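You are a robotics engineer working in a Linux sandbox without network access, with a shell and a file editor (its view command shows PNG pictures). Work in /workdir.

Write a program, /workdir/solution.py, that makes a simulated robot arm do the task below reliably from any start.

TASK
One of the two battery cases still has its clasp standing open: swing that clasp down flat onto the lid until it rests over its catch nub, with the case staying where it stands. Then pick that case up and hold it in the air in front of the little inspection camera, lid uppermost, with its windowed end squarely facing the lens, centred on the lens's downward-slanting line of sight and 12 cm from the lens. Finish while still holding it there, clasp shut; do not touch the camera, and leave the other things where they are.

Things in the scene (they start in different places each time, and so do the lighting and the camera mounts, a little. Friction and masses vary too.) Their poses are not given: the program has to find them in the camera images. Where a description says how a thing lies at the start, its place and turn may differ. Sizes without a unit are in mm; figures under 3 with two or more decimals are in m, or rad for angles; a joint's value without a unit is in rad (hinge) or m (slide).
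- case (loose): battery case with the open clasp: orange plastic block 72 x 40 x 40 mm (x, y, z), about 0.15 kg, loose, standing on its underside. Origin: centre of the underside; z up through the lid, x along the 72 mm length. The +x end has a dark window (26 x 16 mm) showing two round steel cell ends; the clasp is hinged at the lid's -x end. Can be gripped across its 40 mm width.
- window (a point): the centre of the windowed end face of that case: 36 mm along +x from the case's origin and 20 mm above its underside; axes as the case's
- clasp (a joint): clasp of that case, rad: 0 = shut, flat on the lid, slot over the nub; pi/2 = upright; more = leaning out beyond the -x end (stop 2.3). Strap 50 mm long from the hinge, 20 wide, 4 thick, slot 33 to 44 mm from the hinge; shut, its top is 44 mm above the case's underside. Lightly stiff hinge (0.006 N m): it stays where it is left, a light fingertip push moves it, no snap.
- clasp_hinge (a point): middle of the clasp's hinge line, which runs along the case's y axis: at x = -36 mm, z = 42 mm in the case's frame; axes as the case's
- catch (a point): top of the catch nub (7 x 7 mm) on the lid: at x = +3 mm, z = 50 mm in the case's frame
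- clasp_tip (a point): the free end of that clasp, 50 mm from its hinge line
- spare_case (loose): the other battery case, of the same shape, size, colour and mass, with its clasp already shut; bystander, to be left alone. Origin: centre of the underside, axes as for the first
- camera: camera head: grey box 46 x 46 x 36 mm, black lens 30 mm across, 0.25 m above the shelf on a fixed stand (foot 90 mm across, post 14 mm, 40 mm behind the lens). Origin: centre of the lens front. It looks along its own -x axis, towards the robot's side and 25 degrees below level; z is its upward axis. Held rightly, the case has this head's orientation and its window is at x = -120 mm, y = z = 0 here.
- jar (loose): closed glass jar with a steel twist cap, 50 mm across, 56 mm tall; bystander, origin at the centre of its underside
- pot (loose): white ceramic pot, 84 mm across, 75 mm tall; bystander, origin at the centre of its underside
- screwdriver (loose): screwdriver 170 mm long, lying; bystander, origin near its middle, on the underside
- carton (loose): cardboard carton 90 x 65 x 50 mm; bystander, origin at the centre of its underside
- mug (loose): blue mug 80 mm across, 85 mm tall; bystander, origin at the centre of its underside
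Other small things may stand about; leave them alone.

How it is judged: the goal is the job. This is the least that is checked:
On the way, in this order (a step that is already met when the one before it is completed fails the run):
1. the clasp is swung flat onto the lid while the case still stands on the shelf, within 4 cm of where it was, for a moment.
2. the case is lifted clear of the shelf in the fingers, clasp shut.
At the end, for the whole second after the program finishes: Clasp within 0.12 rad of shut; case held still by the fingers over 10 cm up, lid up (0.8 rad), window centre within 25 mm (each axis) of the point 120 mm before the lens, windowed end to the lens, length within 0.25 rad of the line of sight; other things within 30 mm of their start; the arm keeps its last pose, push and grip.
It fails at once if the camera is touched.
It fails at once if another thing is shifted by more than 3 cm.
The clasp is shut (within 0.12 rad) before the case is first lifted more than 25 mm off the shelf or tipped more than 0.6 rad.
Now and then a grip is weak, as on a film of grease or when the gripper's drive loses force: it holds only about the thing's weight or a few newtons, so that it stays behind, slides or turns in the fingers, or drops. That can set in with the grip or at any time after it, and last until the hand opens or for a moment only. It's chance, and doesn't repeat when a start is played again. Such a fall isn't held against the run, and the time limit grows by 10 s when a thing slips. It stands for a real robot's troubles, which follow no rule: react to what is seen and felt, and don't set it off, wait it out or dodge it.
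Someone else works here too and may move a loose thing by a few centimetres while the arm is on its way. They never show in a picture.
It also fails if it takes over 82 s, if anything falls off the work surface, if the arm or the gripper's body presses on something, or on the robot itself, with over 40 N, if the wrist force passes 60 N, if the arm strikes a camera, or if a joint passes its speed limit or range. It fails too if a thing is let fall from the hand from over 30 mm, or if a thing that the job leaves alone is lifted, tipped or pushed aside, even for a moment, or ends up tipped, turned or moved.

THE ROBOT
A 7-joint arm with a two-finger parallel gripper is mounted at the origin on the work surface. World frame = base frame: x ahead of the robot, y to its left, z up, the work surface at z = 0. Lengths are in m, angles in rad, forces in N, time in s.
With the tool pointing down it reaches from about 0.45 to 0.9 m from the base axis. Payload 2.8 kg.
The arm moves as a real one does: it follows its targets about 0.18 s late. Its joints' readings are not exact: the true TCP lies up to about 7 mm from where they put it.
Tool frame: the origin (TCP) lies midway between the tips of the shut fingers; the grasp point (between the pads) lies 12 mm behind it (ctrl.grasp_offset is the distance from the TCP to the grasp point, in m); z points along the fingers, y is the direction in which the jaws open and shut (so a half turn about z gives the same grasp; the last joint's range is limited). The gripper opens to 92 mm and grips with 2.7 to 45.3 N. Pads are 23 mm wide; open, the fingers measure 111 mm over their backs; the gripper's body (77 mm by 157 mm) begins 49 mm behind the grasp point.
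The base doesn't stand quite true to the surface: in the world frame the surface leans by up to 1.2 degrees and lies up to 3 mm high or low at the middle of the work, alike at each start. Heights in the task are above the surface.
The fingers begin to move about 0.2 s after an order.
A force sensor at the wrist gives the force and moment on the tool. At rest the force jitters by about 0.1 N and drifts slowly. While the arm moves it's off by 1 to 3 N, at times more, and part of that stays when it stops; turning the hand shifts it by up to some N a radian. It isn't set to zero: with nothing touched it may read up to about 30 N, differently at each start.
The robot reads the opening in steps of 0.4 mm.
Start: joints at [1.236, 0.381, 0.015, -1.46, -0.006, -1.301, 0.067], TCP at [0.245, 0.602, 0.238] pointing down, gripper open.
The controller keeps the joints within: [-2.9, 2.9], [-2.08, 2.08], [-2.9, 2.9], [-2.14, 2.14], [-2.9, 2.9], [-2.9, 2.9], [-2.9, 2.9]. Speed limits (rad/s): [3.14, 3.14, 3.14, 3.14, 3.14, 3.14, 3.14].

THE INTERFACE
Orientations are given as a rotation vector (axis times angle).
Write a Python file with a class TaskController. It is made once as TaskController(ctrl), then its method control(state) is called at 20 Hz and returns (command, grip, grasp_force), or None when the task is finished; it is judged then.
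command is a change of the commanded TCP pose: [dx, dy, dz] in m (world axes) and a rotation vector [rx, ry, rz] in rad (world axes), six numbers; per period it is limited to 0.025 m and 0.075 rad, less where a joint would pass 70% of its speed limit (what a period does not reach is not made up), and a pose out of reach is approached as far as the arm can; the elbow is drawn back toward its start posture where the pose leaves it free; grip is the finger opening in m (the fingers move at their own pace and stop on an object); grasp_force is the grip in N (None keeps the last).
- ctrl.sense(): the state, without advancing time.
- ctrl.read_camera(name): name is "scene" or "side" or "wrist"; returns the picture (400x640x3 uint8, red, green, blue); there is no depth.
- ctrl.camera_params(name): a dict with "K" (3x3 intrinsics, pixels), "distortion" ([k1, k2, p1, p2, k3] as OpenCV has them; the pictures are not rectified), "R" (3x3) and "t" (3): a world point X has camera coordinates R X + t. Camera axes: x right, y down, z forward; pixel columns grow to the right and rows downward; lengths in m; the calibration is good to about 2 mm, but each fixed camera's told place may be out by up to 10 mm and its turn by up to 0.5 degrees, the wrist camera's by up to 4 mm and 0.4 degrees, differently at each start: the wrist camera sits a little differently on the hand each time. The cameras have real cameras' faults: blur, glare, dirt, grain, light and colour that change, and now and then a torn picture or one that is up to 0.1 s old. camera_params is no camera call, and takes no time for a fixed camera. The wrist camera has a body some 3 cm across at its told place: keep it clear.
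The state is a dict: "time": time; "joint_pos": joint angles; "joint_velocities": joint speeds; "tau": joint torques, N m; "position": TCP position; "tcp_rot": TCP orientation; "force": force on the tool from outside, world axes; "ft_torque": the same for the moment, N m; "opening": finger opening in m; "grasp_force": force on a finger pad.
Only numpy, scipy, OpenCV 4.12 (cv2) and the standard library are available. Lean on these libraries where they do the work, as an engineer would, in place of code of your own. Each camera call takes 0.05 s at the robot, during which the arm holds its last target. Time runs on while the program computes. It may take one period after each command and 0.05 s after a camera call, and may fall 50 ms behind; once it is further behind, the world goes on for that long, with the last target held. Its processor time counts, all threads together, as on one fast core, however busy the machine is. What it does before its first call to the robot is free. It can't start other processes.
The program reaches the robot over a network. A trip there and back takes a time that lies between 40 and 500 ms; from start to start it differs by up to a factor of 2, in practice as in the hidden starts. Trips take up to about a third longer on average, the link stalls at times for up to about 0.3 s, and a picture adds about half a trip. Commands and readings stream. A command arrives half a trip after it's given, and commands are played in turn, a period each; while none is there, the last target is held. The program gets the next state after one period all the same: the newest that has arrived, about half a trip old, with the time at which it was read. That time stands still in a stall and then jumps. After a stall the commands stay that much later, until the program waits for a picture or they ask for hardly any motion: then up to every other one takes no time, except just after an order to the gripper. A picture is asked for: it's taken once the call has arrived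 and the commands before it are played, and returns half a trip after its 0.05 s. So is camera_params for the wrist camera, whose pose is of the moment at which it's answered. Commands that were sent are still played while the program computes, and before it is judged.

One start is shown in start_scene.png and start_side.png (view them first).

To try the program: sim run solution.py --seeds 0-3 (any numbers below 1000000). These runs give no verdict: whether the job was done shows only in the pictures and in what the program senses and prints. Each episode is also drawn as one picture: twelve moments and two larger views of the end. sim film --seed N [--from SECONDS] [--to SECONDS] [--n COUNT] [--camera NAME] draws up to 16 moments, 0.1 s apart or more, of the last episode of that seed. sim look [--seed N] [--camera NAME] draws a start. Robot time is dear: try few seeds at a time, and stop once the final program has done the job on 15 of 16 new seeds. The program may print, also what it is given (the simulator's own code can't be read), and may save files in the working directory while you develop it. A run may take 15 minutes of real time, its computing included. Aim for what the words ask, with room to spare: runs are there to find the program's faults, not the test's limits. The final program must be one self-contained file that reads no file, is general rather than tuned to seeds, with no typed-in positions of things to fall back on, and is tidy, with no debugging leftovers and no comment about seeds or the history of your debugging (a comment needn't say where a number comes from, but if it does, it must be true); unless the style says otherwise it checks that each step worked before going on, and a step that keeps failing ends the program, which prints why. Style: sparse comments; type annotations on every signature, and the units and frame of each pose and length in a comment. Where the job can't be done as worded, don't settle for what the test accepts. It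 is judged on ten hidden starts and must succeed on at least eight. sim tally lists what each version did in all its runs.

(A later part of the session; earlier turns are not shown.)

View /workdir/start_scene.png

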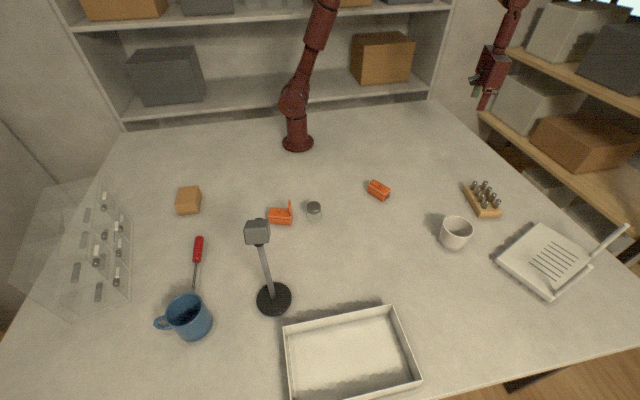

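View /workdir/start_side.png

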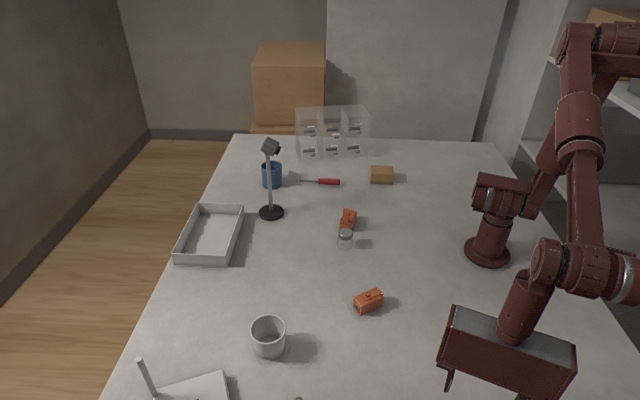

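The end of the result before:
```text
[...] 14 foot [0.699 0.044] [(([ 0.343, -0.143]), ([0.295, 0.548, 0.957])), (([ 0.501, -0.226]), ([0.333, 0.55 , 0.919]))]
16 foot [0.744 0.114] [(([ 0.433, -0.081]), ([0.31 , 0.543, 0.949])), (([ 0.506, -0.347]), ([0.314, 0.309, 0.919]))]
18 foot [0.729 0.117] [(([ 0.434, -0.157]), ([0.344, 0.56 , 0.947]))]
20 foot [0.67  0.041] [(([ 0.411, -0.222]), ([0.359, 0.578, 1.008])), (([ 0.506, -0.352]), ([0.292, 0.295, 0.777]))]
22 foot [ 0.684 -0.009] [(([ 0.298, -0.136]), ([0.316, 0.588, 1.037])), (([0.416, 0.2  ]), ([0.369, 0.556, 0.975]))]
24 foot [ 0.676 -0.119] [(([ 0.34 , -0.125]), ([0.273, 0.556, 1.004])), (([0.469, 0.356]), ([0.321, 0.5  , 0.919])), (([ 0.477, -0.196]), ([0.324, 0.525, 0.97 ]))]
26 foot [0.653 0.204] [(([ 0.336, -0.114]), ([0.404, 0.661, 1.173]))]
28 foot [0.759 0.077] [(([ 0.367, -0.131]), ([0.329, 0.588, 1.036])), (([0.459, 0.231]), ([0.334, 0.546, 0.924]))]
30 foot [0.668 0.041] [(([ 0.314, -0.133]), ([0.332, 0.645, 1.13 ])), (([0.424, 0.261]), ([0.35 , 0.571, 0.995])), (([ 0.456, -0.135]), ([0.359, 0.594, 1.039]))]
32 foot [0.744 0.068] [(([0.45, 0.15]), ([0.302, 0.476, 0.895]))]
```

```bash
cd /workdir; cat > dev/collect.py <<'E'
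import numpy as np, cv2, pickle, time
from scipy.spatial.transform import Rotation as Rot
np.set_printoptions(precision=4, suppress=True)
def tool(h,p=0): return Rot.from_euler('ZYX',[h,-p,np.pi])
class TaskController:
    def __init__(s, ctrl):
        s.c=ctrl; s.st=ctrl.sense(); s.p=s.st['position'].copy(); s.r=Rot.from_rotvec(s.st['tcp_rot']); s.g=0.09; s.d=[]; s.log=[]; s.gen=s.run()
    def control(s, st):
        s.st=st; s.log.append((st,s.p.copy(),s.r.as_rotvec()))
        c=next(s.gen,None)
        if c is None:
            pickle.dump((s.d,s.log),open('/workdir/data/c_%d.pkl'%(time.time()*10%1e7),'wb')); return None
        return c,s.g,20
    def move(s,p,r,v=0.3,w=1.0,hold=12):
        dp=np.array(p)-s.p; dr=(r*s.r.inv()).as_rotvec()
        n=int(max(np.linalg.norm(dp)/v,np.linalg.norm(dr)/w,0.3)*1.57*20)
        u=np.diff(0.5-0.5*np.cos(np.linspace(0,np.pi,n+1)))
        for k in u:
            s.p=s.p+dp*k; s.r=Rot.from_rotvec(dr*k)*s.r
            yield np.r_[dp*k,dr*k]
        for k in range(hold): yield np.zeros(6)
    def shot(s,n,tag=''):
        im=s.c.read_camera(n); st=s.c.sense(); p=s.c.camera_params(n); s.d.append((n,tag,im,p,st))
        if n=='wrist':
            R=Rot.from_rotvec(st['tcp_rot']).as_matrix(); C=-p['R'].T@p['t']
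            print(tag,round(st['time'],2),'err',st['position']-s.p,(Rot.from_rotvec(st['tcp_rot'])*s.r.inv()).as_rotvec(),'cam',R.T@(C-st['position']),Rot.from_matrix(p['R']@R).as_rotvec(),'q',st['joint_pos'].round(2))
        return im,p
    def run(s):
        s.shot('scene');s.shot('side');s.shot('wrist','start')
        yield from s.move([0.45,0.05,0.30],tool(0))
        im,p=s.shot('wrist','over')
        im=cv2.GaussianBlur(im.astype(np.float32),(0,0),1);n=im/np.median(im[100:270,150:490].reshape(-1,3),0)
        m=((n[...,0]-n[...,2])/(n.sum(2)+.1)>0.24)&(n[...,0]>0.6)&(n[...,1]>1.25*n[...,2]);m[283:]=0
        k,l,S,c=cv2.connectedComponentsWithStats(m.astype(np.uint8));P=[]
        for j in range(1,k):
            C=-p['R'].T@p['t'];r=p['R'].T@np.linalg.solve(p['K'],[*c[j],1]);X=C+r*(0.03-C[2])/r[2]
            if S[j,4]>200 and 0.39<X[0]<0.6 and -0.28<X[1]<0.4: P.append(X)
        print(P)
        yield from s.move([0.47,0.05,0.25],tool(0,0.8)); s.shot('wrist','head1'); s.shot('side','head1')
        yield from s.move([0.47,0.05,0.20],tool(0,0.45)); s.shot('wrist','head2')
        for X in P[:2]:
            s.g=0.09
            yield from s.move([X[0]-0.04,X[1],0.13],tool(0)); s.shot('wrist','case')
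            s.g=0.0
            h=np.sign(X[1])*1.2
            yield from s.move([min(X[0]-0.03*np.cos(h)-0.04,0.47),X[1]-0.09*np.sin(h),0.13],tool(h)); s.shot('wrist','case2')
        s.shot('scene','end');s.shot('side','end')
E
sim run dev/collect.py --seeds 4-6; ls data pics|tail -20
```

```text
seed 4: ran (23.59 s, 0.06 s of it while the program computed)
  peaks (forces smoothed over 0.04 s; joint_speed as a share of its limit): {'wrist_N': 1.28, 'joint_speed': 0.68}
  printed:
    start 0.97 err [0. 0. 0.] [ 0. -0. -0.] cam [ 0.0665 -0.0099 -0.1424] [ 0.2021  0.2034 -1.5599] q [ 1.23  0.38  0.02 -1.46 -0.   -1.3   0.07]
    over 5.41 err [0.0014 0.     0.0006] [-0.0031 -0.0016  0.0009] cam [ 0.0662 -0.0098 -0.1422] [ 0.2025  0.2036 -1.5599] q [ 0.55  0.   -0.34 -1.78 -0.   -1.36  0.21]
    [array([0.4825, 0.2126, 0.03  ]), array([ 0.4695, -0.1257,  0.03  ])]
    head1 7.82 err [ 0.0044 -0.0004  0.0487] [-0.0162  0.2062 -0.0037] cam [ 0.0664 -0.0103 -0.1424] [ 0.2023  0.2031 -1.5594] q [ 1.47 -0.49 -0.79 -2.13 -0.86 -1.01  1.  ]
    head2 9.84 err [ 0.0044 -0.0017  0.0485] [-0.0172  0.2067 -0.0006] cam [ 0.0665 -0.0111 -0.1426] [ 0.2012  0.2034 -1.5579] q [ 1.85 -0.2  -1.33 -1.93 -0.37 -1.07  0.64]
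    case 11.93 err [ 0.0048 -0.0002  0.0487] [-0.0139  0.2058  0.0088] cam [ 0.0663 -0.0102 -0.1425] [ 0.2022  0.2033 -1.5593] q [ 2.73 -0.64 -1.66 -1.72 -0.47 -1.49  1.14]
    case2 14.98 err [ 0.0046 -0.0003  0.0488] [-0.1973  0.0612  0.0094] cam [ 0.0667 -0.0102 -0.1424] [ 0.202   0.2035 -1.5594] q [ 2.54 -0.66 -1.48 -1.87 -0.68 -1.6   0.02]
    case 18.07 err [0.0045 0.     0.0486] [-0.014   0.2061  0.0098] cam [ 0.0664 -0.0099 -0.1425] [ 0.202   0.2032 -1.56  ] q [ 1.99 -0.58 -1.61 -1.82 -0.5  -1.52  0.5 ]
    case2 21.17 err [ 0.0046 -0.      0.0487] [0.1869 0.0877 0.0096] cam [ 0.0665 -0.0099 -0.1424] [ 0.2022  0.2033 -1.5598] q [ 1.91 -0.44 -1.57 -1.91 -0.25 -1.26  1.61]
seed 5: ran (23.68 s)
  peaks (forces smoothed over 0.04 s; joint_speed as a share of its limit): {'wrist_N': 1.29, 'joint_speed': 0.68}
  printed:
    start 1.11 err [0.     0.     0.0001] [ 0. -0. -0.] cam [ 0.0665 -0.01   -0.1424] [ 0.2021  0.2034 -1.5599] q [ 1.23  0.38  0.02 -1.46 -0.   -1.3   0.07]
    over 5.42 err [ 0.0014 -0.      0.0006] [-0.0032 -0.0016  0.0009] cam [ 0.0662 -0.0098 -0.1422] [ 0.2025  0.2036 -1.5599] q [ 0.55  0.   -0.34 -1.78 -0.   -1.36  0.21]
    [array([ 0.4619, -0.1398,  0.03  ]), array([0.4326, 0.1785, 0.03  ])]
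    head1 7.82 err [ 0.0044 -0.0005  0.0487] [-0.016   0.2062 -0.0038] cam [ 0.0664 -0.0103 -0.1423] [ 0.2023  0.203  -1.5593] q [ 1.47 -0.49 -0.79 -2.13 -0.86 -1.01  1.  ]
    head2 9.93 err [ 0.0044 -0.0013  0.0486] [-0.0172  0.2065  0.0003] cam [ 0.0665 -0.0108 -0.1426] [ 0.2014  0.2035 -1.5584] q [ 1.85 -0.2  -1.33 -1.93 -0.37 -1.07  0.64]
    case 12.22 err [0.0046 0.0001 0.0487] [-0.014   0.2058  0.01  ] cam [ 0.0664 -0.0098 -0.1425] [ 0.2021  0.2034 -1.5602] q [ 1.96 -0.56 -1.62 -1.83 -0.5  -1.52  0.47]
    case2 15.25 err [ 0.0046 -0.      0.0488] [0.1868 0.0877 0.0095] cam [ 0.0665 -0.0099 -0.1424] [ 0.2022  0.2034 -1.5597] q [ 1.86 -0.43 -1.57 -1.92 -0.23 -1.26  1.57]
    case 18.3 err [ 0.0048 -0.0006  0.0486] [-0.0141  0.2063  0.0087] cam [ 0.0662 -0.0106 -0.1426] [ 0.2021  0.2028 -1.559 ] q [ 2.54 -0.63 -1.5  -1.85 -0.45 -1.48  1.16]
    case2 21.35 err [ 0.0043 -0.0001  0.0486] [-0.1979  0.0614  0.0102] cam [ 0.0664 -0.0099 -0.1423] [ 0.2017  0.2037 -1.5599] q [ 2.35 -0.58 -1.36 -1.99 -0.6  -1.54 -0.03]
seed 6: ran (23.97 s)
  peaks (forces smoothed over 0.04 s; joint_speed as a share of its limit): {'wrist_N': 1.83, 'joint_speed': 0.66}
  printed:
    start 0.83 err [0. 0. 0.] [ 0. -0. -0.] cam [ 0.0665 -0.01   -0.1424] [ 0.2021  0.2034 -1.5599] q [ 1.23  0.38  0.02 -1.46 -0.   -1.3   0.07]
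    over 5.24 err [0.0014 0.     0.0006] [-0.0032 -0.0016  0.001 ] cam [ 0.0662 -0.0098 -0.1422] [ 0.2025  0.2036 -1.56  ] q [ 0.55  0.   -0.34 -1.78 -0.   -1.36  0.21]
    [array([0.5896, 0.3011, 0.03  ]), array([ 0.5128, -0.2218,  0.03  ])]
    head1 7.63 err [ 0.0044 -0.0004  0.0487] [-0.0161  0.2062 -0.0038] cam [ 0.0664 -0.0102 -0.1424] [ 0.2023  0.2031 -1.5594] q [ 1.47 -0.49 -0.79 -2.13 -0.86 -1.01  1.  ]
    head2 9.55 err [ 0.0044 -0.0016  0.0485] [-0.0172  0.2066 -0.0004] cam [ 0.0665 -0.0109 -0.1426] [ 0.2013  0.2034 -1.5581] q [ 1.85 -0.2  -1.33 -1.93 -0.37 -1.07  0.64]
    case 12.07 err [-0.0042 -0.0198  0.0479] [0.0002 0.1963 0.0095] cam [ 0.0665 -0.0099 -0.1423] [ 0.2024  0.2035 -1.5598] q [ 2.9  -1.1  -1.39 -1.45 -0.92 -1.84  1.34]
    case2 15.36 err [-0.0045 -0.0199  0.0476] [-0.1834  0.0709  0.0102] cam [ 0.0664 -0.0099 -0.1424] [ 0.2021  0.2034 -1.56  ] q [ 2.73 -0.91 -1.4  -1.75 -0.85 -1.79  0.21]
    case 18.73 err [-0.0045 -0.0197  0.0476] [-0.0003  0.1969  0.0102] cam [ 0.0664 -0.0097 -0.1424] [ 0.202   0.2036 -1.5604] q [ 1.93 -0.74 -1.64 -1.67 -0.67 -1.64  0.36]
    case2 21.81 err [-0.0044 -0.02    0.0477] [0.1833 0.0715 0.0096] cam [ 0.0664 -0.01   -0.1424] [ 0.2021  0.2033 -1.5597] q [ 1.84 -0.61 -1.61 -1.78 -0.43 -1.38  1.51]
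seed 4 drawn, picture: /workdir/pics/film_4_4.png
seed 5 drawn, picture: /workdir/pics/film_4_5.png
seed 6 drawn, picture: /workdir/pics/film_4_6.png
3 run
look_21.png
look_22.png
look_23.png
look_24.png
look_25.png
look_26.png
look_27.png
look_28.png
look_29.png
look_3.png
look_30.png
look_31.png
look_32.png
look_33.png
look_4.png
look_5.png
look_6.png
look_7.png
look_8.png
look_9.png
```

```bash
cd /workdir; ls data; python3 -c "
import pickle,glob,cv2,numpy as np
for i,f in enumerate(sorted(glob.glob('data/c_*'))):
    d,log=pickle.load(open(f,'rb'))
    im=[x[2][...,::-1] for x in d if x[1] not in ('','start')][:9]
    cv2.imwrite(f'm{i}.png',np.vstack([np.hstack(im[i*3:i*3+3]) for i in range(3)]))"
```

View /workdir/m0.png

View /workdir/m2.png

View /workdir/pics/film_4_4.png

```text
c_2176917.pkl
c_2176940.pkl
c_2176972.pkl
start_2174194.pkl
```

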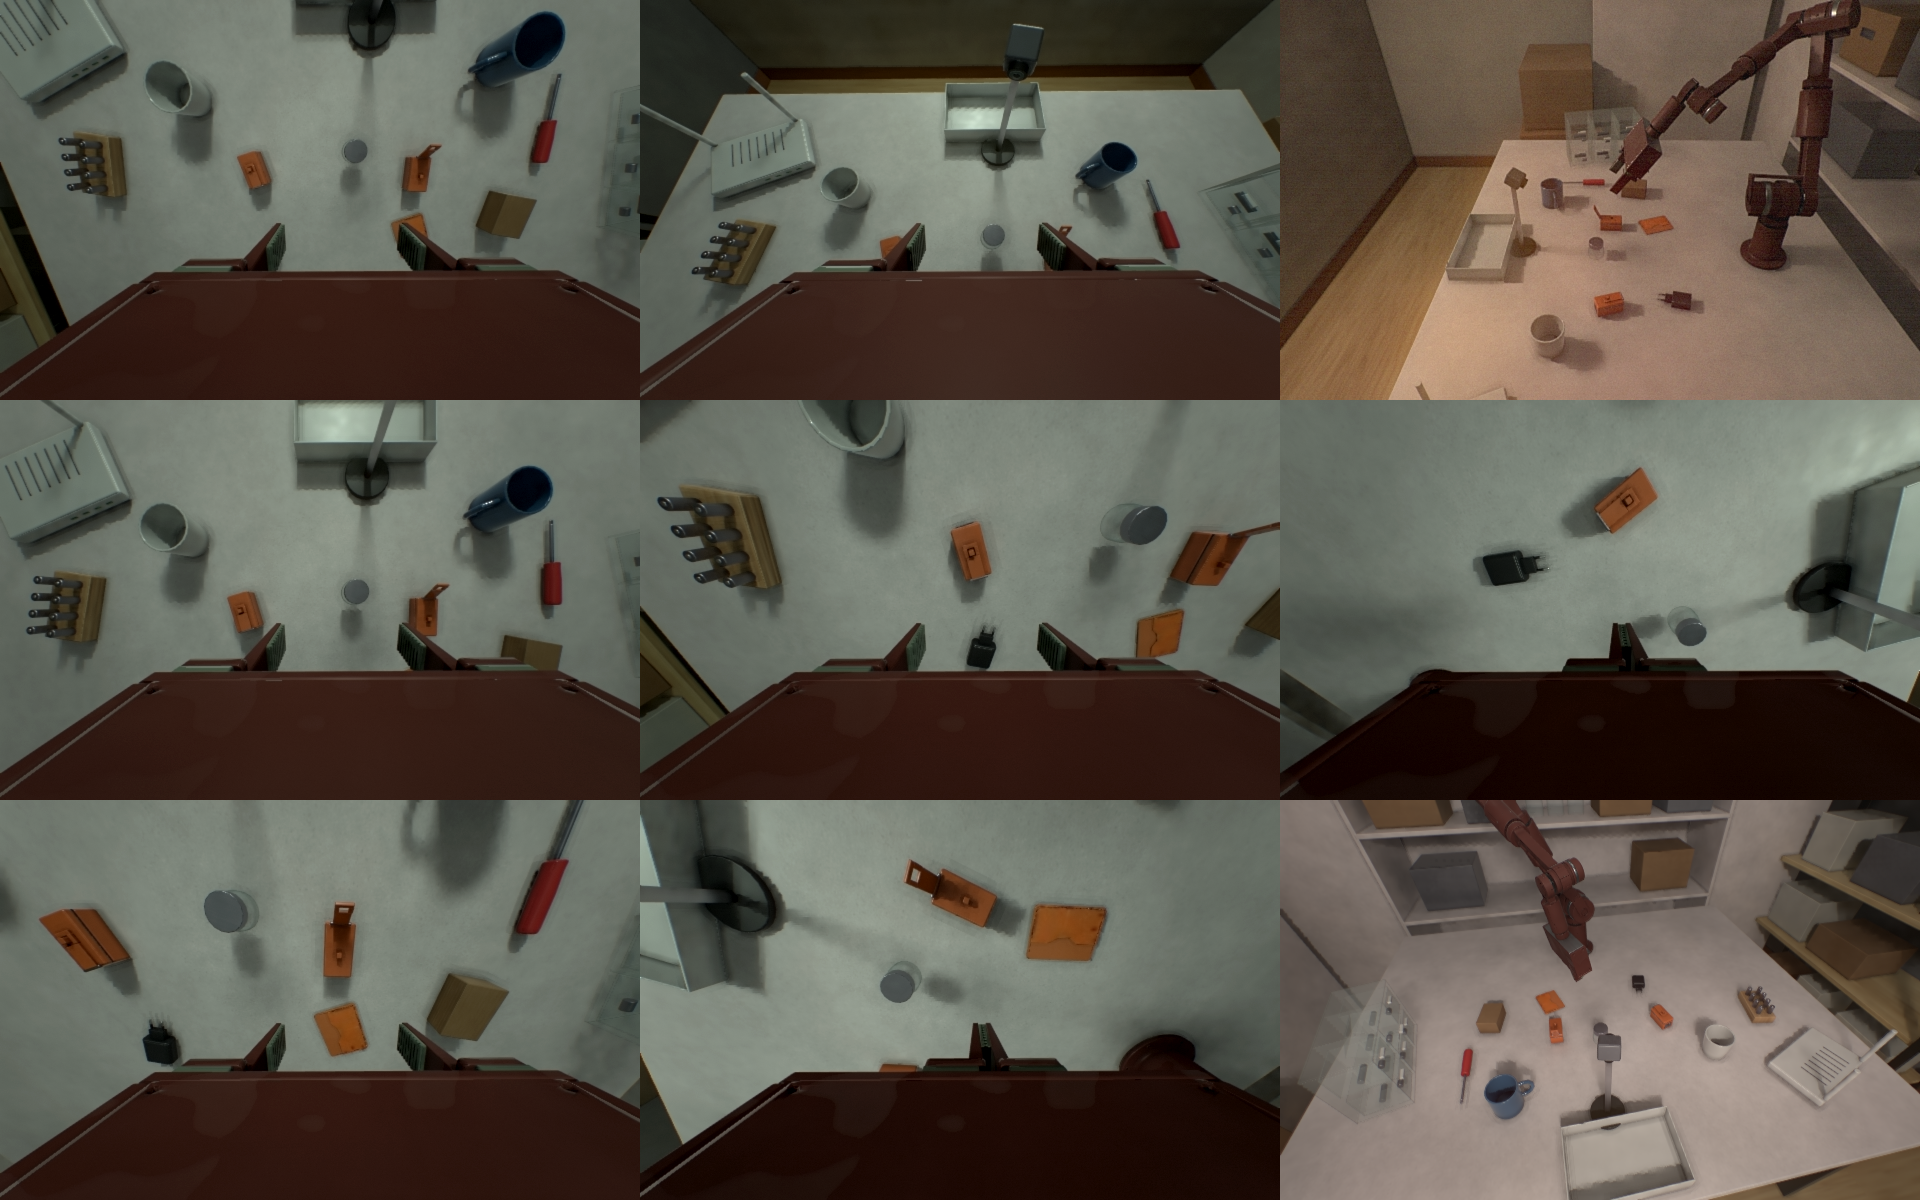

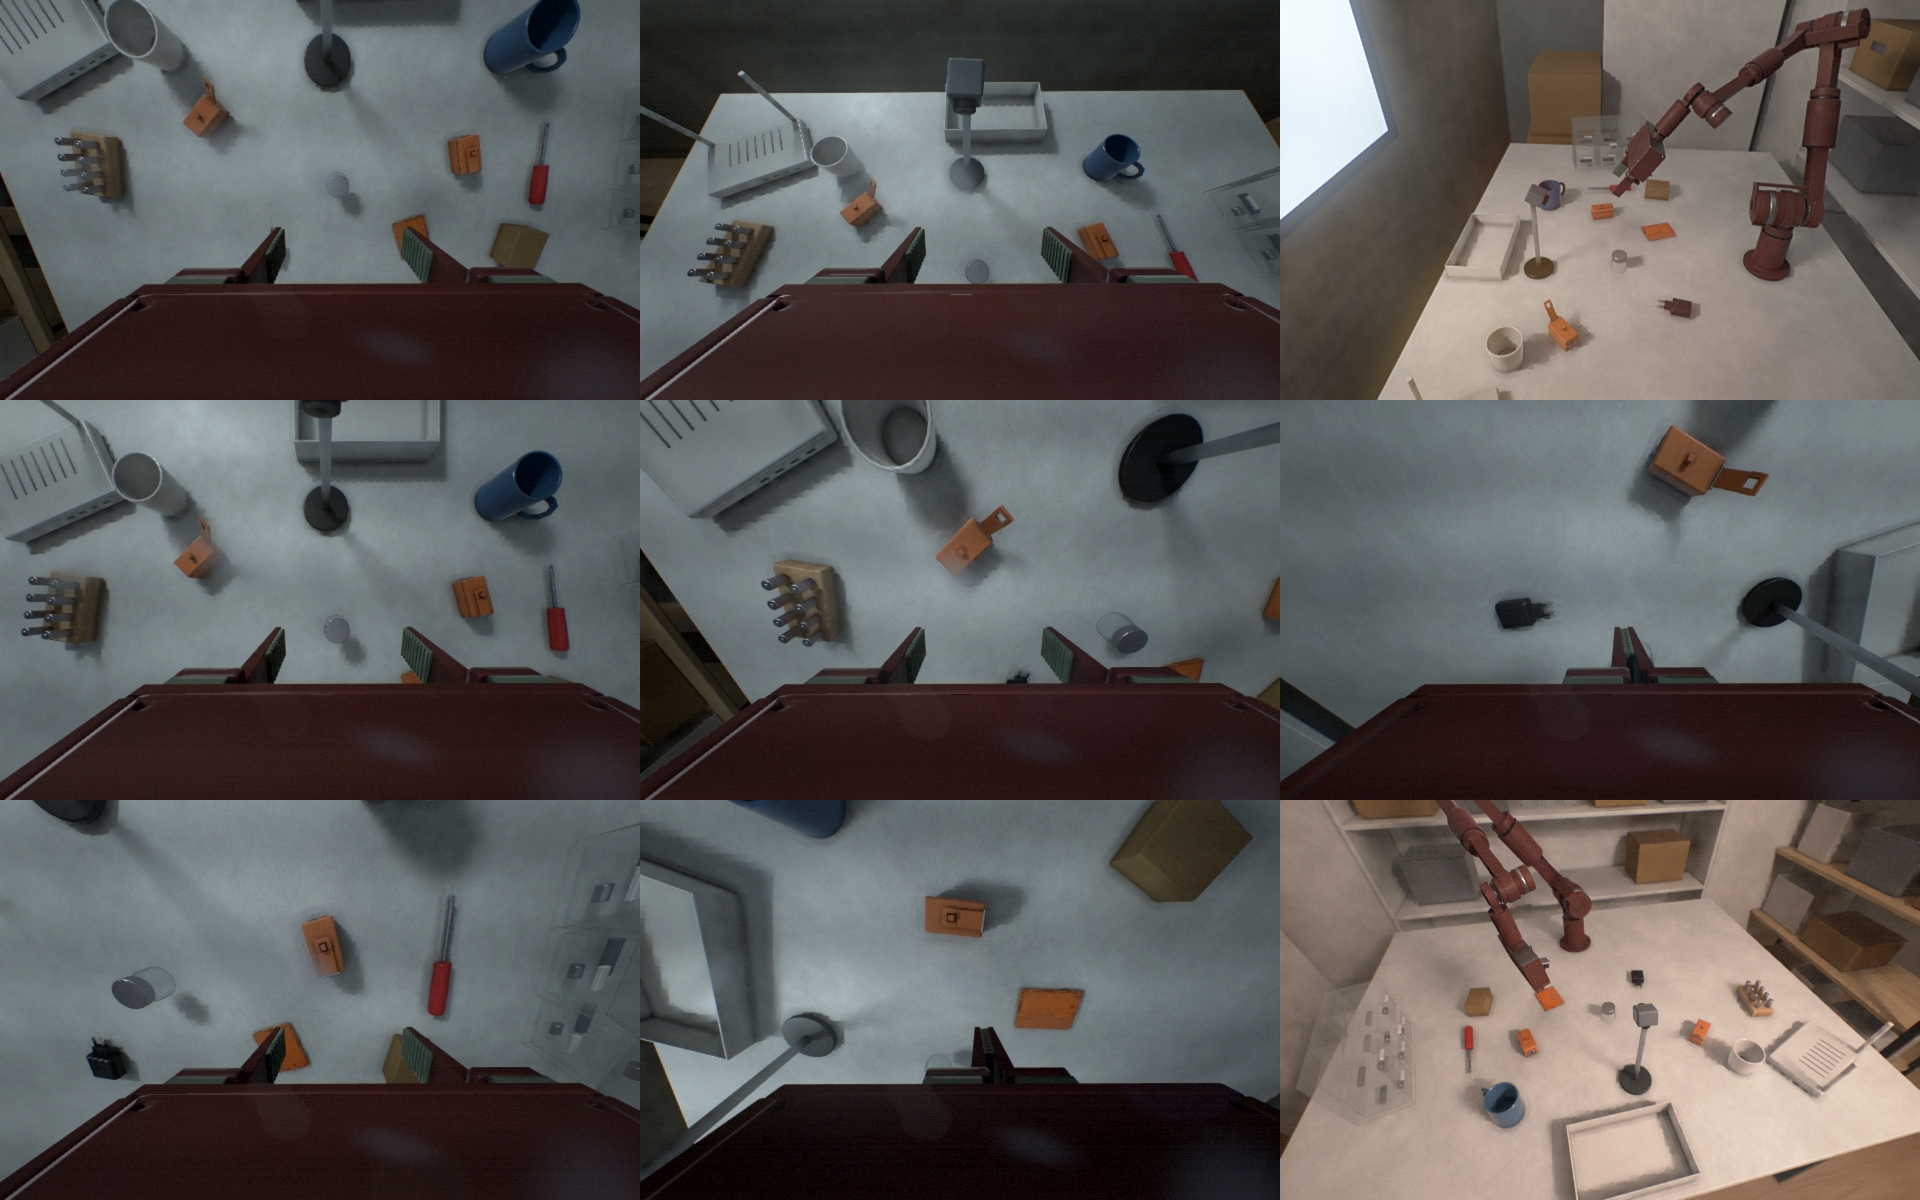

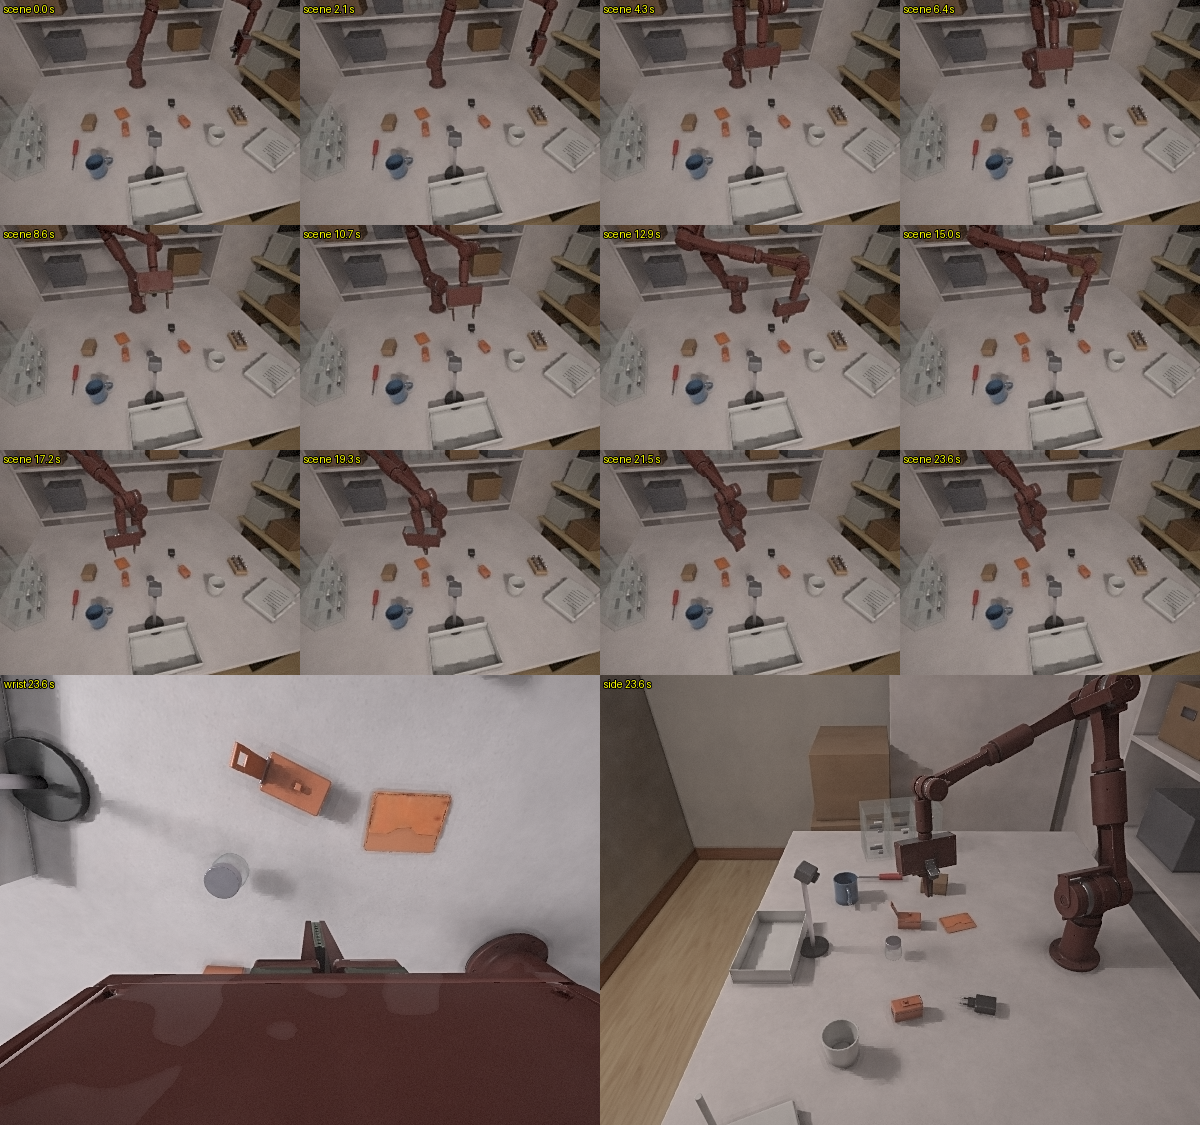

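```bash
cd /workdir; cat > dev/fitfk.py <<'E'
import pickle,glob,numpy as np
from scipy.spatial.transform import Rotation as Rot
from scipy.optimize import least_squares
np.set_printoptions(precision=4, suppress=True,linewidth=150)
L=[s for f in glob.glob('data/c_*') for s in pickle.load(open(f,'rb'))[1]][::3]
Q=np.array([s[0]['joint_pos'] for s in L]);P=np.array([s[0]['position'] for s in L]);R=Rot.from_rotvec([s[0]['tcp_rot'] for s in L])
import itertools
best=[]
for sg in itertools.product([1,-1],repeat=6):
    r=Rot.identity(len(Q))
    for i,a in enumerate('zyzyzyz'): r=r*Rot.from_euler(a,Q[:,i]*((1,)+sg)[i])
    d=r.inv()*R;best.append(((d*d.mean().inv()).magnitude().max(),sg,d.mean().as_rotvec()))
best.sort(key=lambda x:x[0]);print(best[:3])
sg=(1,)+best[0][1]
A=[np.tile(np.eye(3),(len(Q),1,1))];r=Rot.identity(len(Q))
for i,a in enumerate('zyzyzyz'): r=r*Rot.from_euler(a,Q[:,i]*sg[i]);A.append(r.as_matrix())
A=np.concatenate(A,2).reshape(-1,24);x=np.linalg.lstsq(A,P.ravel(),rcond=1e-6)[0];print(x.reshape(8,3),np.abs(A@x-P.ravel()).max())
d,log=pickle.load(open(sorted(glob.glob('data/c_*'))[0],'rb'))
for s,p,r in log[:130:2]: print(round(s['time'],2),s['joint_pos'],s['position'],p,s['force'].round(1))
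E
python3 dev/fitfk.py
```

```text
[(np.float64(1.2812111550520013e-15), (1, 1, -1, 1, -1, 1), array([0.    , 0.    , 3.1416])), (np.float64(0.7086853363655289), (1, 1, 1, -1, -1, -1), array([ 2.8772,  0.2714, -0.5079])), (np.float64(0.8217444289571261), (1, 1, 1, -1, 1, 1), array([ 0.0466, -0.0557,  2.9416]))]
[[ 0.      0.      0.1053]
 [ 0.      0.0335  0.1053]
 [ 0.      0.0335  0.2438]
 [-0.     -0.0339  0.2438]
 [ 0.     -0.0339  0.2419]
 [-0.     -0.02    0.2419]
 [-0.     -0.02    0.1477]
 [-0.      0.      0.1477]] 3.3029134982598407e-15
0.0 [ 1.2346  0.3809  0.0176 -1.46   -0.0031 -1.3016  0.0678] [0.2436 0.6024 0.2382] [0.2436 0.6024 0.2382] [-6.5 -0.6 -1.9]
1.26 [ 1.2346  0.3809  0.0176 -1.4599 -0.0031 -1.3016  0.0678] [0.2436 0.6024 0.2383] [0.2441 0.601  0.2384] [-6.3 -0.5 -1.9]
1.39 [ 1.2346  0.3809  0.0176 -1.4599 -0.0031 -1.3016  0.0678] [0.2436 0.6024 0.2383] [0.2457 0.5968 0.2389] [-6.3 -0.5 -2. ]
1.51 [ 1.2346  0.3809  0.0176 -1.4599 -0.0031 -1.3016  0.0678] [0.2436 0.6024 0.2383] [0.2483 0.5898 0.2397] [-6.4 -0.5 -1.9]
1.61 [ 1.2346  0.3806  0.0176 -1.4599 -0.0031 -1.3017  0.0678] [0.2436 0.6024 0.2385] [0.252  0.58   0.2407] [-6.4 -0.7 -2. ]
1.68 [ 1.2348  0.379   0.0169 -1.46   -0.0031 -1.3013  0.0684] [0.2439 0.6023 0.2395] [0.2566 0.5677 0.2421] [-6.4 -0.5 -2.1]
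1.82 [ 1.2352  0.3712  0.0111 -1.469  -0.0031 -1.2965  0.0728] [0.2458 0.5983 0.2406] [0.2621 0.5529 0.2438] [-6.2  0.1 -2. ]
1.9 [ 1.2348  0.363   0.0054 -1.4801 -0.002  -1.2951  0.0773] [0.2473 0.5923 0.2408] [0.2685 0.5358 0.2457] [-6.1  0.  -1.7]
2.01 [ 1.2311  0.3485 -0.0039 -1.4989  0.0013 -1.2924  0.0854] [0.2509 0.5818 0.2415] [0.2757 0.5165 0.2478] [-6.6 -0.6 -1.4]
2.11 [ 1.225   0.3314 -0.0152 -1.52    0.0047 -1.2892  0.0949] [0.2563 0.5691 0.2427] [0.2836 0.4953 0.2502] [-6.7 -0.2 -1.6]
2.17 [ 1.2209  0.3199 -0.0226 -1.5337  0.0068 -1.2872  0.1013] [0.2598 0.5606 0.2436] [0.2922 0.4723 0.2528] [-6.8 -0.3 -1.7]
2.3 [ 1.2101  0.2902 -0.0419 -1.5686  0.0117 -1.2826  0.1178] [0.2685 0.5386 0.246 ] [0.3014 0.4479 0.2555] [-6.3  0.2 -2.3]
2.4 [ 1.2006  0.2651 -0.0584 -1.597   0.015  -1.2797  0.1317] [0.2758 0.5196 0.2481] [0.311  0.4221 0.2584] [-6.  -0.4 -3. ]
2.49 [ 1.1905  0.2405 -0.0751 -1.6241  0.0175 -1.2775  0.1452] [0.2831 0.5006 0.2503] [0.3209 0.3954 0.2614] [-6.6 -0.9 -1.9]
2.62 [ 1.1743  0.2052 -0.0997 -1.6614  0.0197 -1.2759  0.1643] [0.2938 0.4723 0.2535] [0.3312 0.368  0.2644] [-5.9 -1.1 -1.4]
2.69 [ 1.1631  0.1836 -0.1155 -1.6834  0.0204 -1.2758  0.1759] [0.3006 0.4542 0.2555] [0.3416 0.3402 0.2676] [-6.1 -0.2 -1.6]
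2.76 [ 1.1521  0.1642 -0.13   -1.7024  0.0204 -1.2758  0.186 ] [0.307  0.4376 0.2574] [0.352  0.3122 0.2707] [-6.9 -0.2 -1. ]
2.9 [ 1.125   0.1237 -0.1622 -1.7402  0.0204 -1.2786  0.2064] [0.3206 0.4008 0.2615] [0.3624 0.2844 0.2738] [-6.4  0.6 -0.9]
3.02 [ 1.0989  0.092  -0.1895 -1.7675  0.0169 -1.2833  0.2216] [0.3326 0.3689 0.265 ] [0.3727 0.257  0.2769] [-6.9  0.3 -2.7]
3.09 [ 1.0799  0.0729 -0.2074 -1.7829  0.0141 -1.2871  0.23  ] [0.3405 0.348  0.2673] [0.3826 0.2303 0.2798] [-6.8 -0.5 -3.2]
3.19 [ 1.0518  0.0496 -0.2312 -1.8003  0.0099 -1.2928  0.2396] [0.3513 0.3198 0.2704] [0.3923 0.2046 0.2827] [-5.  -0.1 -1.7]
3.31 [ 1.0153  0.0262 -0.2594 -1.8159  0.0047 -1.3002  0.2478] [0.364  0.2865 0.274 ] [0.4014 0.1801 0.2855] [-5.3 -0.8 -1. ]
3.41 [ 0.9835  0.0097 -0.2859 -1.8251  0.0006 -1.307   0.2523] [0.3747 0.2578 0.277 ] [0.41   0.1571 0.288 ] [-5.5 -0.3 -1.6]
3.52 [ 0.9467 -0.004  -0.3101 -1.8309 -0.0036 -1.3157  0.2545] [0.3849 0.2285 0.2802] [0.4179 0.1359 0.2904] [-7.2  0.1 -0.7]
3.61 [ 0.9145 -0.0121 -0.3293 -1.8326 -0.0064 -1.3217  0.2546] [0.3934 0.2049 0.2828] [0.4251 0.1166 0.2926] [-5.9  1.7 -1.8]
3.72 [ 0.8756 -0.0178 -0.3503 -1.8326 -0.0087 -1.3272  0.2528] [0.4028 0.1782 0.2851] [0.4315 0.0995 0.2945] [-5.3  0.1 -0.7]
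3.81 [ 0.8426 -0.0194 -0.3663 -1.8317 -0.0096 -1.3324  0.2492] [0.4094 0.1566 0.2861] [0.437  0.0847 0.2961] [-6.5 -0.8 -2. ]
3.92 [ 0.8055 -0.0194 -0.382  -1.8263 -0.0098 -1.338   0.2439] [0.4169 0.1342 0.2886] [0.4416 0.0724 0.2975] [-7.2  0.1 -2.7]
3.97 [ 0.7885 -0.0192 -0.3884 -1.8228 -0.0099 -1.3399  0.2412] [0.4204 0.1244 0.2901] [0.4453 0.0627 0.2986] [-6.5 -1.  -2.6]
3.97 [ 0.7885 -0.0192 -0.3884 -1.8228 -0.0099 -1.3399  0.2412] [0.4204 0.1244 0.2901] [0.4479 0.0557 0.2994] [-6.5 -1.  -2.6]
4.2 [ 0.7128 -0.0098 -0.4094 -1.8045 -0.0078 -1.3479  0.2276] [0.4346 0.0849 0.2949] [0.4495 0.0514 0.2998] [-6.  -0.7 -2.2]
4.3 [ 0.6893 -0.0051 -0.4128 -1.7973 -0.0059 -1.35    0.2229] [0.4389 0.0744 0.2964] [0.45 0.05 0.3 ] [-5.8 -0.8 -3. ]
4.36 [ 0.6823 -0.003  -0.4128 -1.7944 -0.0045 -1.3505  0.2212] [0.4404 0.0721 0.2969] [0.45 0.05 0.3 ] [-6.4  0.5 -2.2]
4.51 [ 0.6618  0.0029 -0.4125 -1.7864 -0.0023 -1.3527  0.2164] [0.4445 0.0647 0.2983] [0.45 0.05 0.3 ] [-5.9  0.4 -2.2]
4.61 [ 0.6408  0.0065 -0.4092 -1.7816 -0.0011 -1.3541  0.2134] [0.4474 0.0578 0.2991] [0.45 0.05 0.3 ] [-6.   0.3 -2. ]
4.72 [ 0.6188  0.0086 -0.4029 -1.7784 -0.0006 -1.3554  0.2117] [0.4496 0.0515 0.2997] [0.45 0.05 0.3 ] [-6.1 -0.2 -2.2]
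4.8 [ 0.6068  0.0089 -0.3951 -1.7776 -0.0004 -1.3557  0.2107] [0.4504 0.05   0.3   ] [0.45 0.05 0.3 ] [-6.2 -0.4 -1.6]
4.88 [ 0.5968  0.0089 -0.3865 -1.7776 -0.0004 -1.356   0.2102] [0.4509 0.0497 0.2999] [0.45 0.05 0.3 ] [-6.3  0.1 -1.8]
5.69 [ 0.5411  0.0008 -0.3309 -1.7839 -0.0034 -1.3565  0.21  ] [0.4511 0.0498 0.3003] [0.4503 0.05   0.2992] [-6.2  0.1 -2. ]
5.8 [ 0.541   0.0007 -0.3308 -1.784  -0.0034 -1.3565  0.21  ] [0.451  0.0498 0.3003] [0.4512 0.05   0.2969] [-6.3  0.1 -2. ]
5.89 [ 0.5407  0.0006 -0.3305 -1.7842 -0.0036 -1.3565  0.21  ] [0.451  0.0498 0.3003] [0.4527 0.05   0.2932] [-6.3  0.1 -2.1]
6.0 [ 0.5379 -0.003  -0.3261 -1.7885 -0.0061 -1.3509  0.2113] [0.451  0.0498 0.2998] [0.4546 0.05   0.2884] [-6.2 -0.1 -2. ]
6.1 [ 0.5356 -0.0153 -0.3184 -1.803  -0.0148 -1.3283  0.2193] [0.4517 0.0497 0.2984] [0.4569 0.05   0.2827] [-6.2  0.3 -1.8]
6.21 [ 0.5355 -0.042  -0.307  -1.8349 -0.0344 -1.2825  0.2372] [0.4519 0.0491 0.2956] [0.4594 0.05   0.2766] [-5.6  0.6 -1.7]
6.31 [ 0.5383 -0.0782 -0.2948 -1.8799 -0.0637 -1.2155  0.2643] [0.453  0.0479 0.2915] [0.4619 0.05   0.2703] [-6.5 -0.4 -2. ]
6.38 [ 0.5424 -0.1111 -0.2843 -1.9225 -0.0934 -1.1507  0.2922] [0.4545 0.0474 0.2878] [0.4643 0.05   0.2644] [-5.7 -0.3 -2. ]
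6.47 [ 0.5473 -0.1511 -0.2711 -1.9773 -0.1349 -1.0681  0.3311] [0.4564 0.0469 0.2832] [0.4664 0.05   0.2591] [-6.8 -0.7 -2.6]
6.6 [ 0.5921 -0.2137 -0.2778 -2.0692 -0.2307 -0.9327  0.4221] [0.4588 0.0464 0.2757] [0.4681 0.05   0.2548] [-6.3  0.5 -2.7]
6.68 [ 0.7035 -0.2478 -0.3489 -2.1036 -0.3154 -0.8907  0.506 ] [0.4575 0.0462 0.2756] [0.4693 0.05   0.2518] [-6.7 -0.1 -2.8]
6.8 [ 0.9232 -0.3047 -0.4887 -2.1234 -0.4536 -0.8952  0.6413] [0.4542 0.0465 0.2825] [0.4699 0.05   0.2502] [-6.9  0.8 -2.8]
6.9 [ 1.1337 -0.373  -0.6114 -2.13   -0.5893 -0.9401  0.7699] [0.4528 0.0458 0.2903] [0.47 0.05 0.25] [-7.   0.4 -1.5]
6.99 [ 1.3103 -0.4367 -0.7049 -2.1328 -0.7132 -0.9868  0.8812] [0.4573 0.0471 0.2951] [0.47 0.05 0.25] [-5.4 -0.3 -1.8]
7.1 [ 1.4163 -0.4736 -0.7611 -2.1343 -0.8013 -1.0083  0.9526] [0.4658 0.0492 0.2974] [0.47 0.05 0.25] [-6.5 -0.1 -2.5]
7.21 [ 1.4543 -0.4848 -0.7821 -2.1347 -0.8388 -1.0123  0.9837] [0.4708 0.0504 0.2986] [0.47 0.05 0.25] [-6.3 -0.2 -2.2]
7.29 [ 1.4638 -0.4864 -0.7884 -2.1347 -0.8499 -1.0123  0.9929] [0.4727 0.0504 0.2989] [0.47 0.05 0.25] [-5.9  0.  -2. ]
7.38 [ 1.4671 -0.4864 -0.7915 -2.1347 -0.8546 -1.0123  0.9968] [0.4735 0.05   0.2988] [0.47 0.05 0.25] [-6.4  0.  -2.3]
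8.39 [ 1.4689 -0.4847 -0.7942 -2.1347 -0.8574 -1.0097  0.9993] [0.4745 0.05   0.2986] [0.47   0.05   0.2488] [-6.3  0.4 -2.5]
8.47 [ 1.4689 -0.4847 -0.7942 -2.1347 -0.8574 -1.0097  0.9993] [0.4745 0.05   0.2986] [0.47   0.05   0.2397] [-6.4  0.4 -2.4]
8.62 [ 1.4689 -0.4847 -0.7942 -2.1347 -0.8574 -1.0097  0.9993] [0.4745 0.05   0.2986] [0.47  0.05  0.225] [-6.2  0.2 -2.4]
8.71 [ 1.4703 -0.4835 -0.7965 -2.1345 -0.856  -1.0096  0.9979] [0.4744 0.0498 0.2978] [0.47   0.05   0.2103] [-6.1  0.3 -1.6]
8.81 [ 1.4776 -0.4658 -0.8157 -2.1229 -0.8211 -1.0107  0.9708] [0.4736 0.0497 0.2926] [0.47   0.05   0.2012] [-6.1 -0.1 -2. ]
8.91 [ 1.4985 -0.4278 -0.8621 -2.0939 -0.7513 -1.016   0.9166] [0.4737 0.0487 0.2844] [0.47 0.05 0.2 ] [-6.3  0.9 -1.9]
8.98 [ 1.5374 -0.3803 -0.9313 -2.059  -0.6691 -1.025   0.8553] [0.4738 0.0471 0.2743] [0.47 0.05 0.2 ] [-5.5  0.4 -2.2]
9.06 [ 1.6049 -0.3212 -1.0315 -2.0189 -0.5727 -1.0361  0.7855] [0.4736 0.0469 0.2628] [0.47 0.05 0.2 ] [-6.4  0.2 -1.4]
9.2 [ 1.763  -0.2367 -1.2285 -1.9613 -0.4368 -1.0604  0.691 ] [0.4736 0.0475 0.2496] [0.47 0.05 0.2 ] [-6.4  0.2 -1.8]
```

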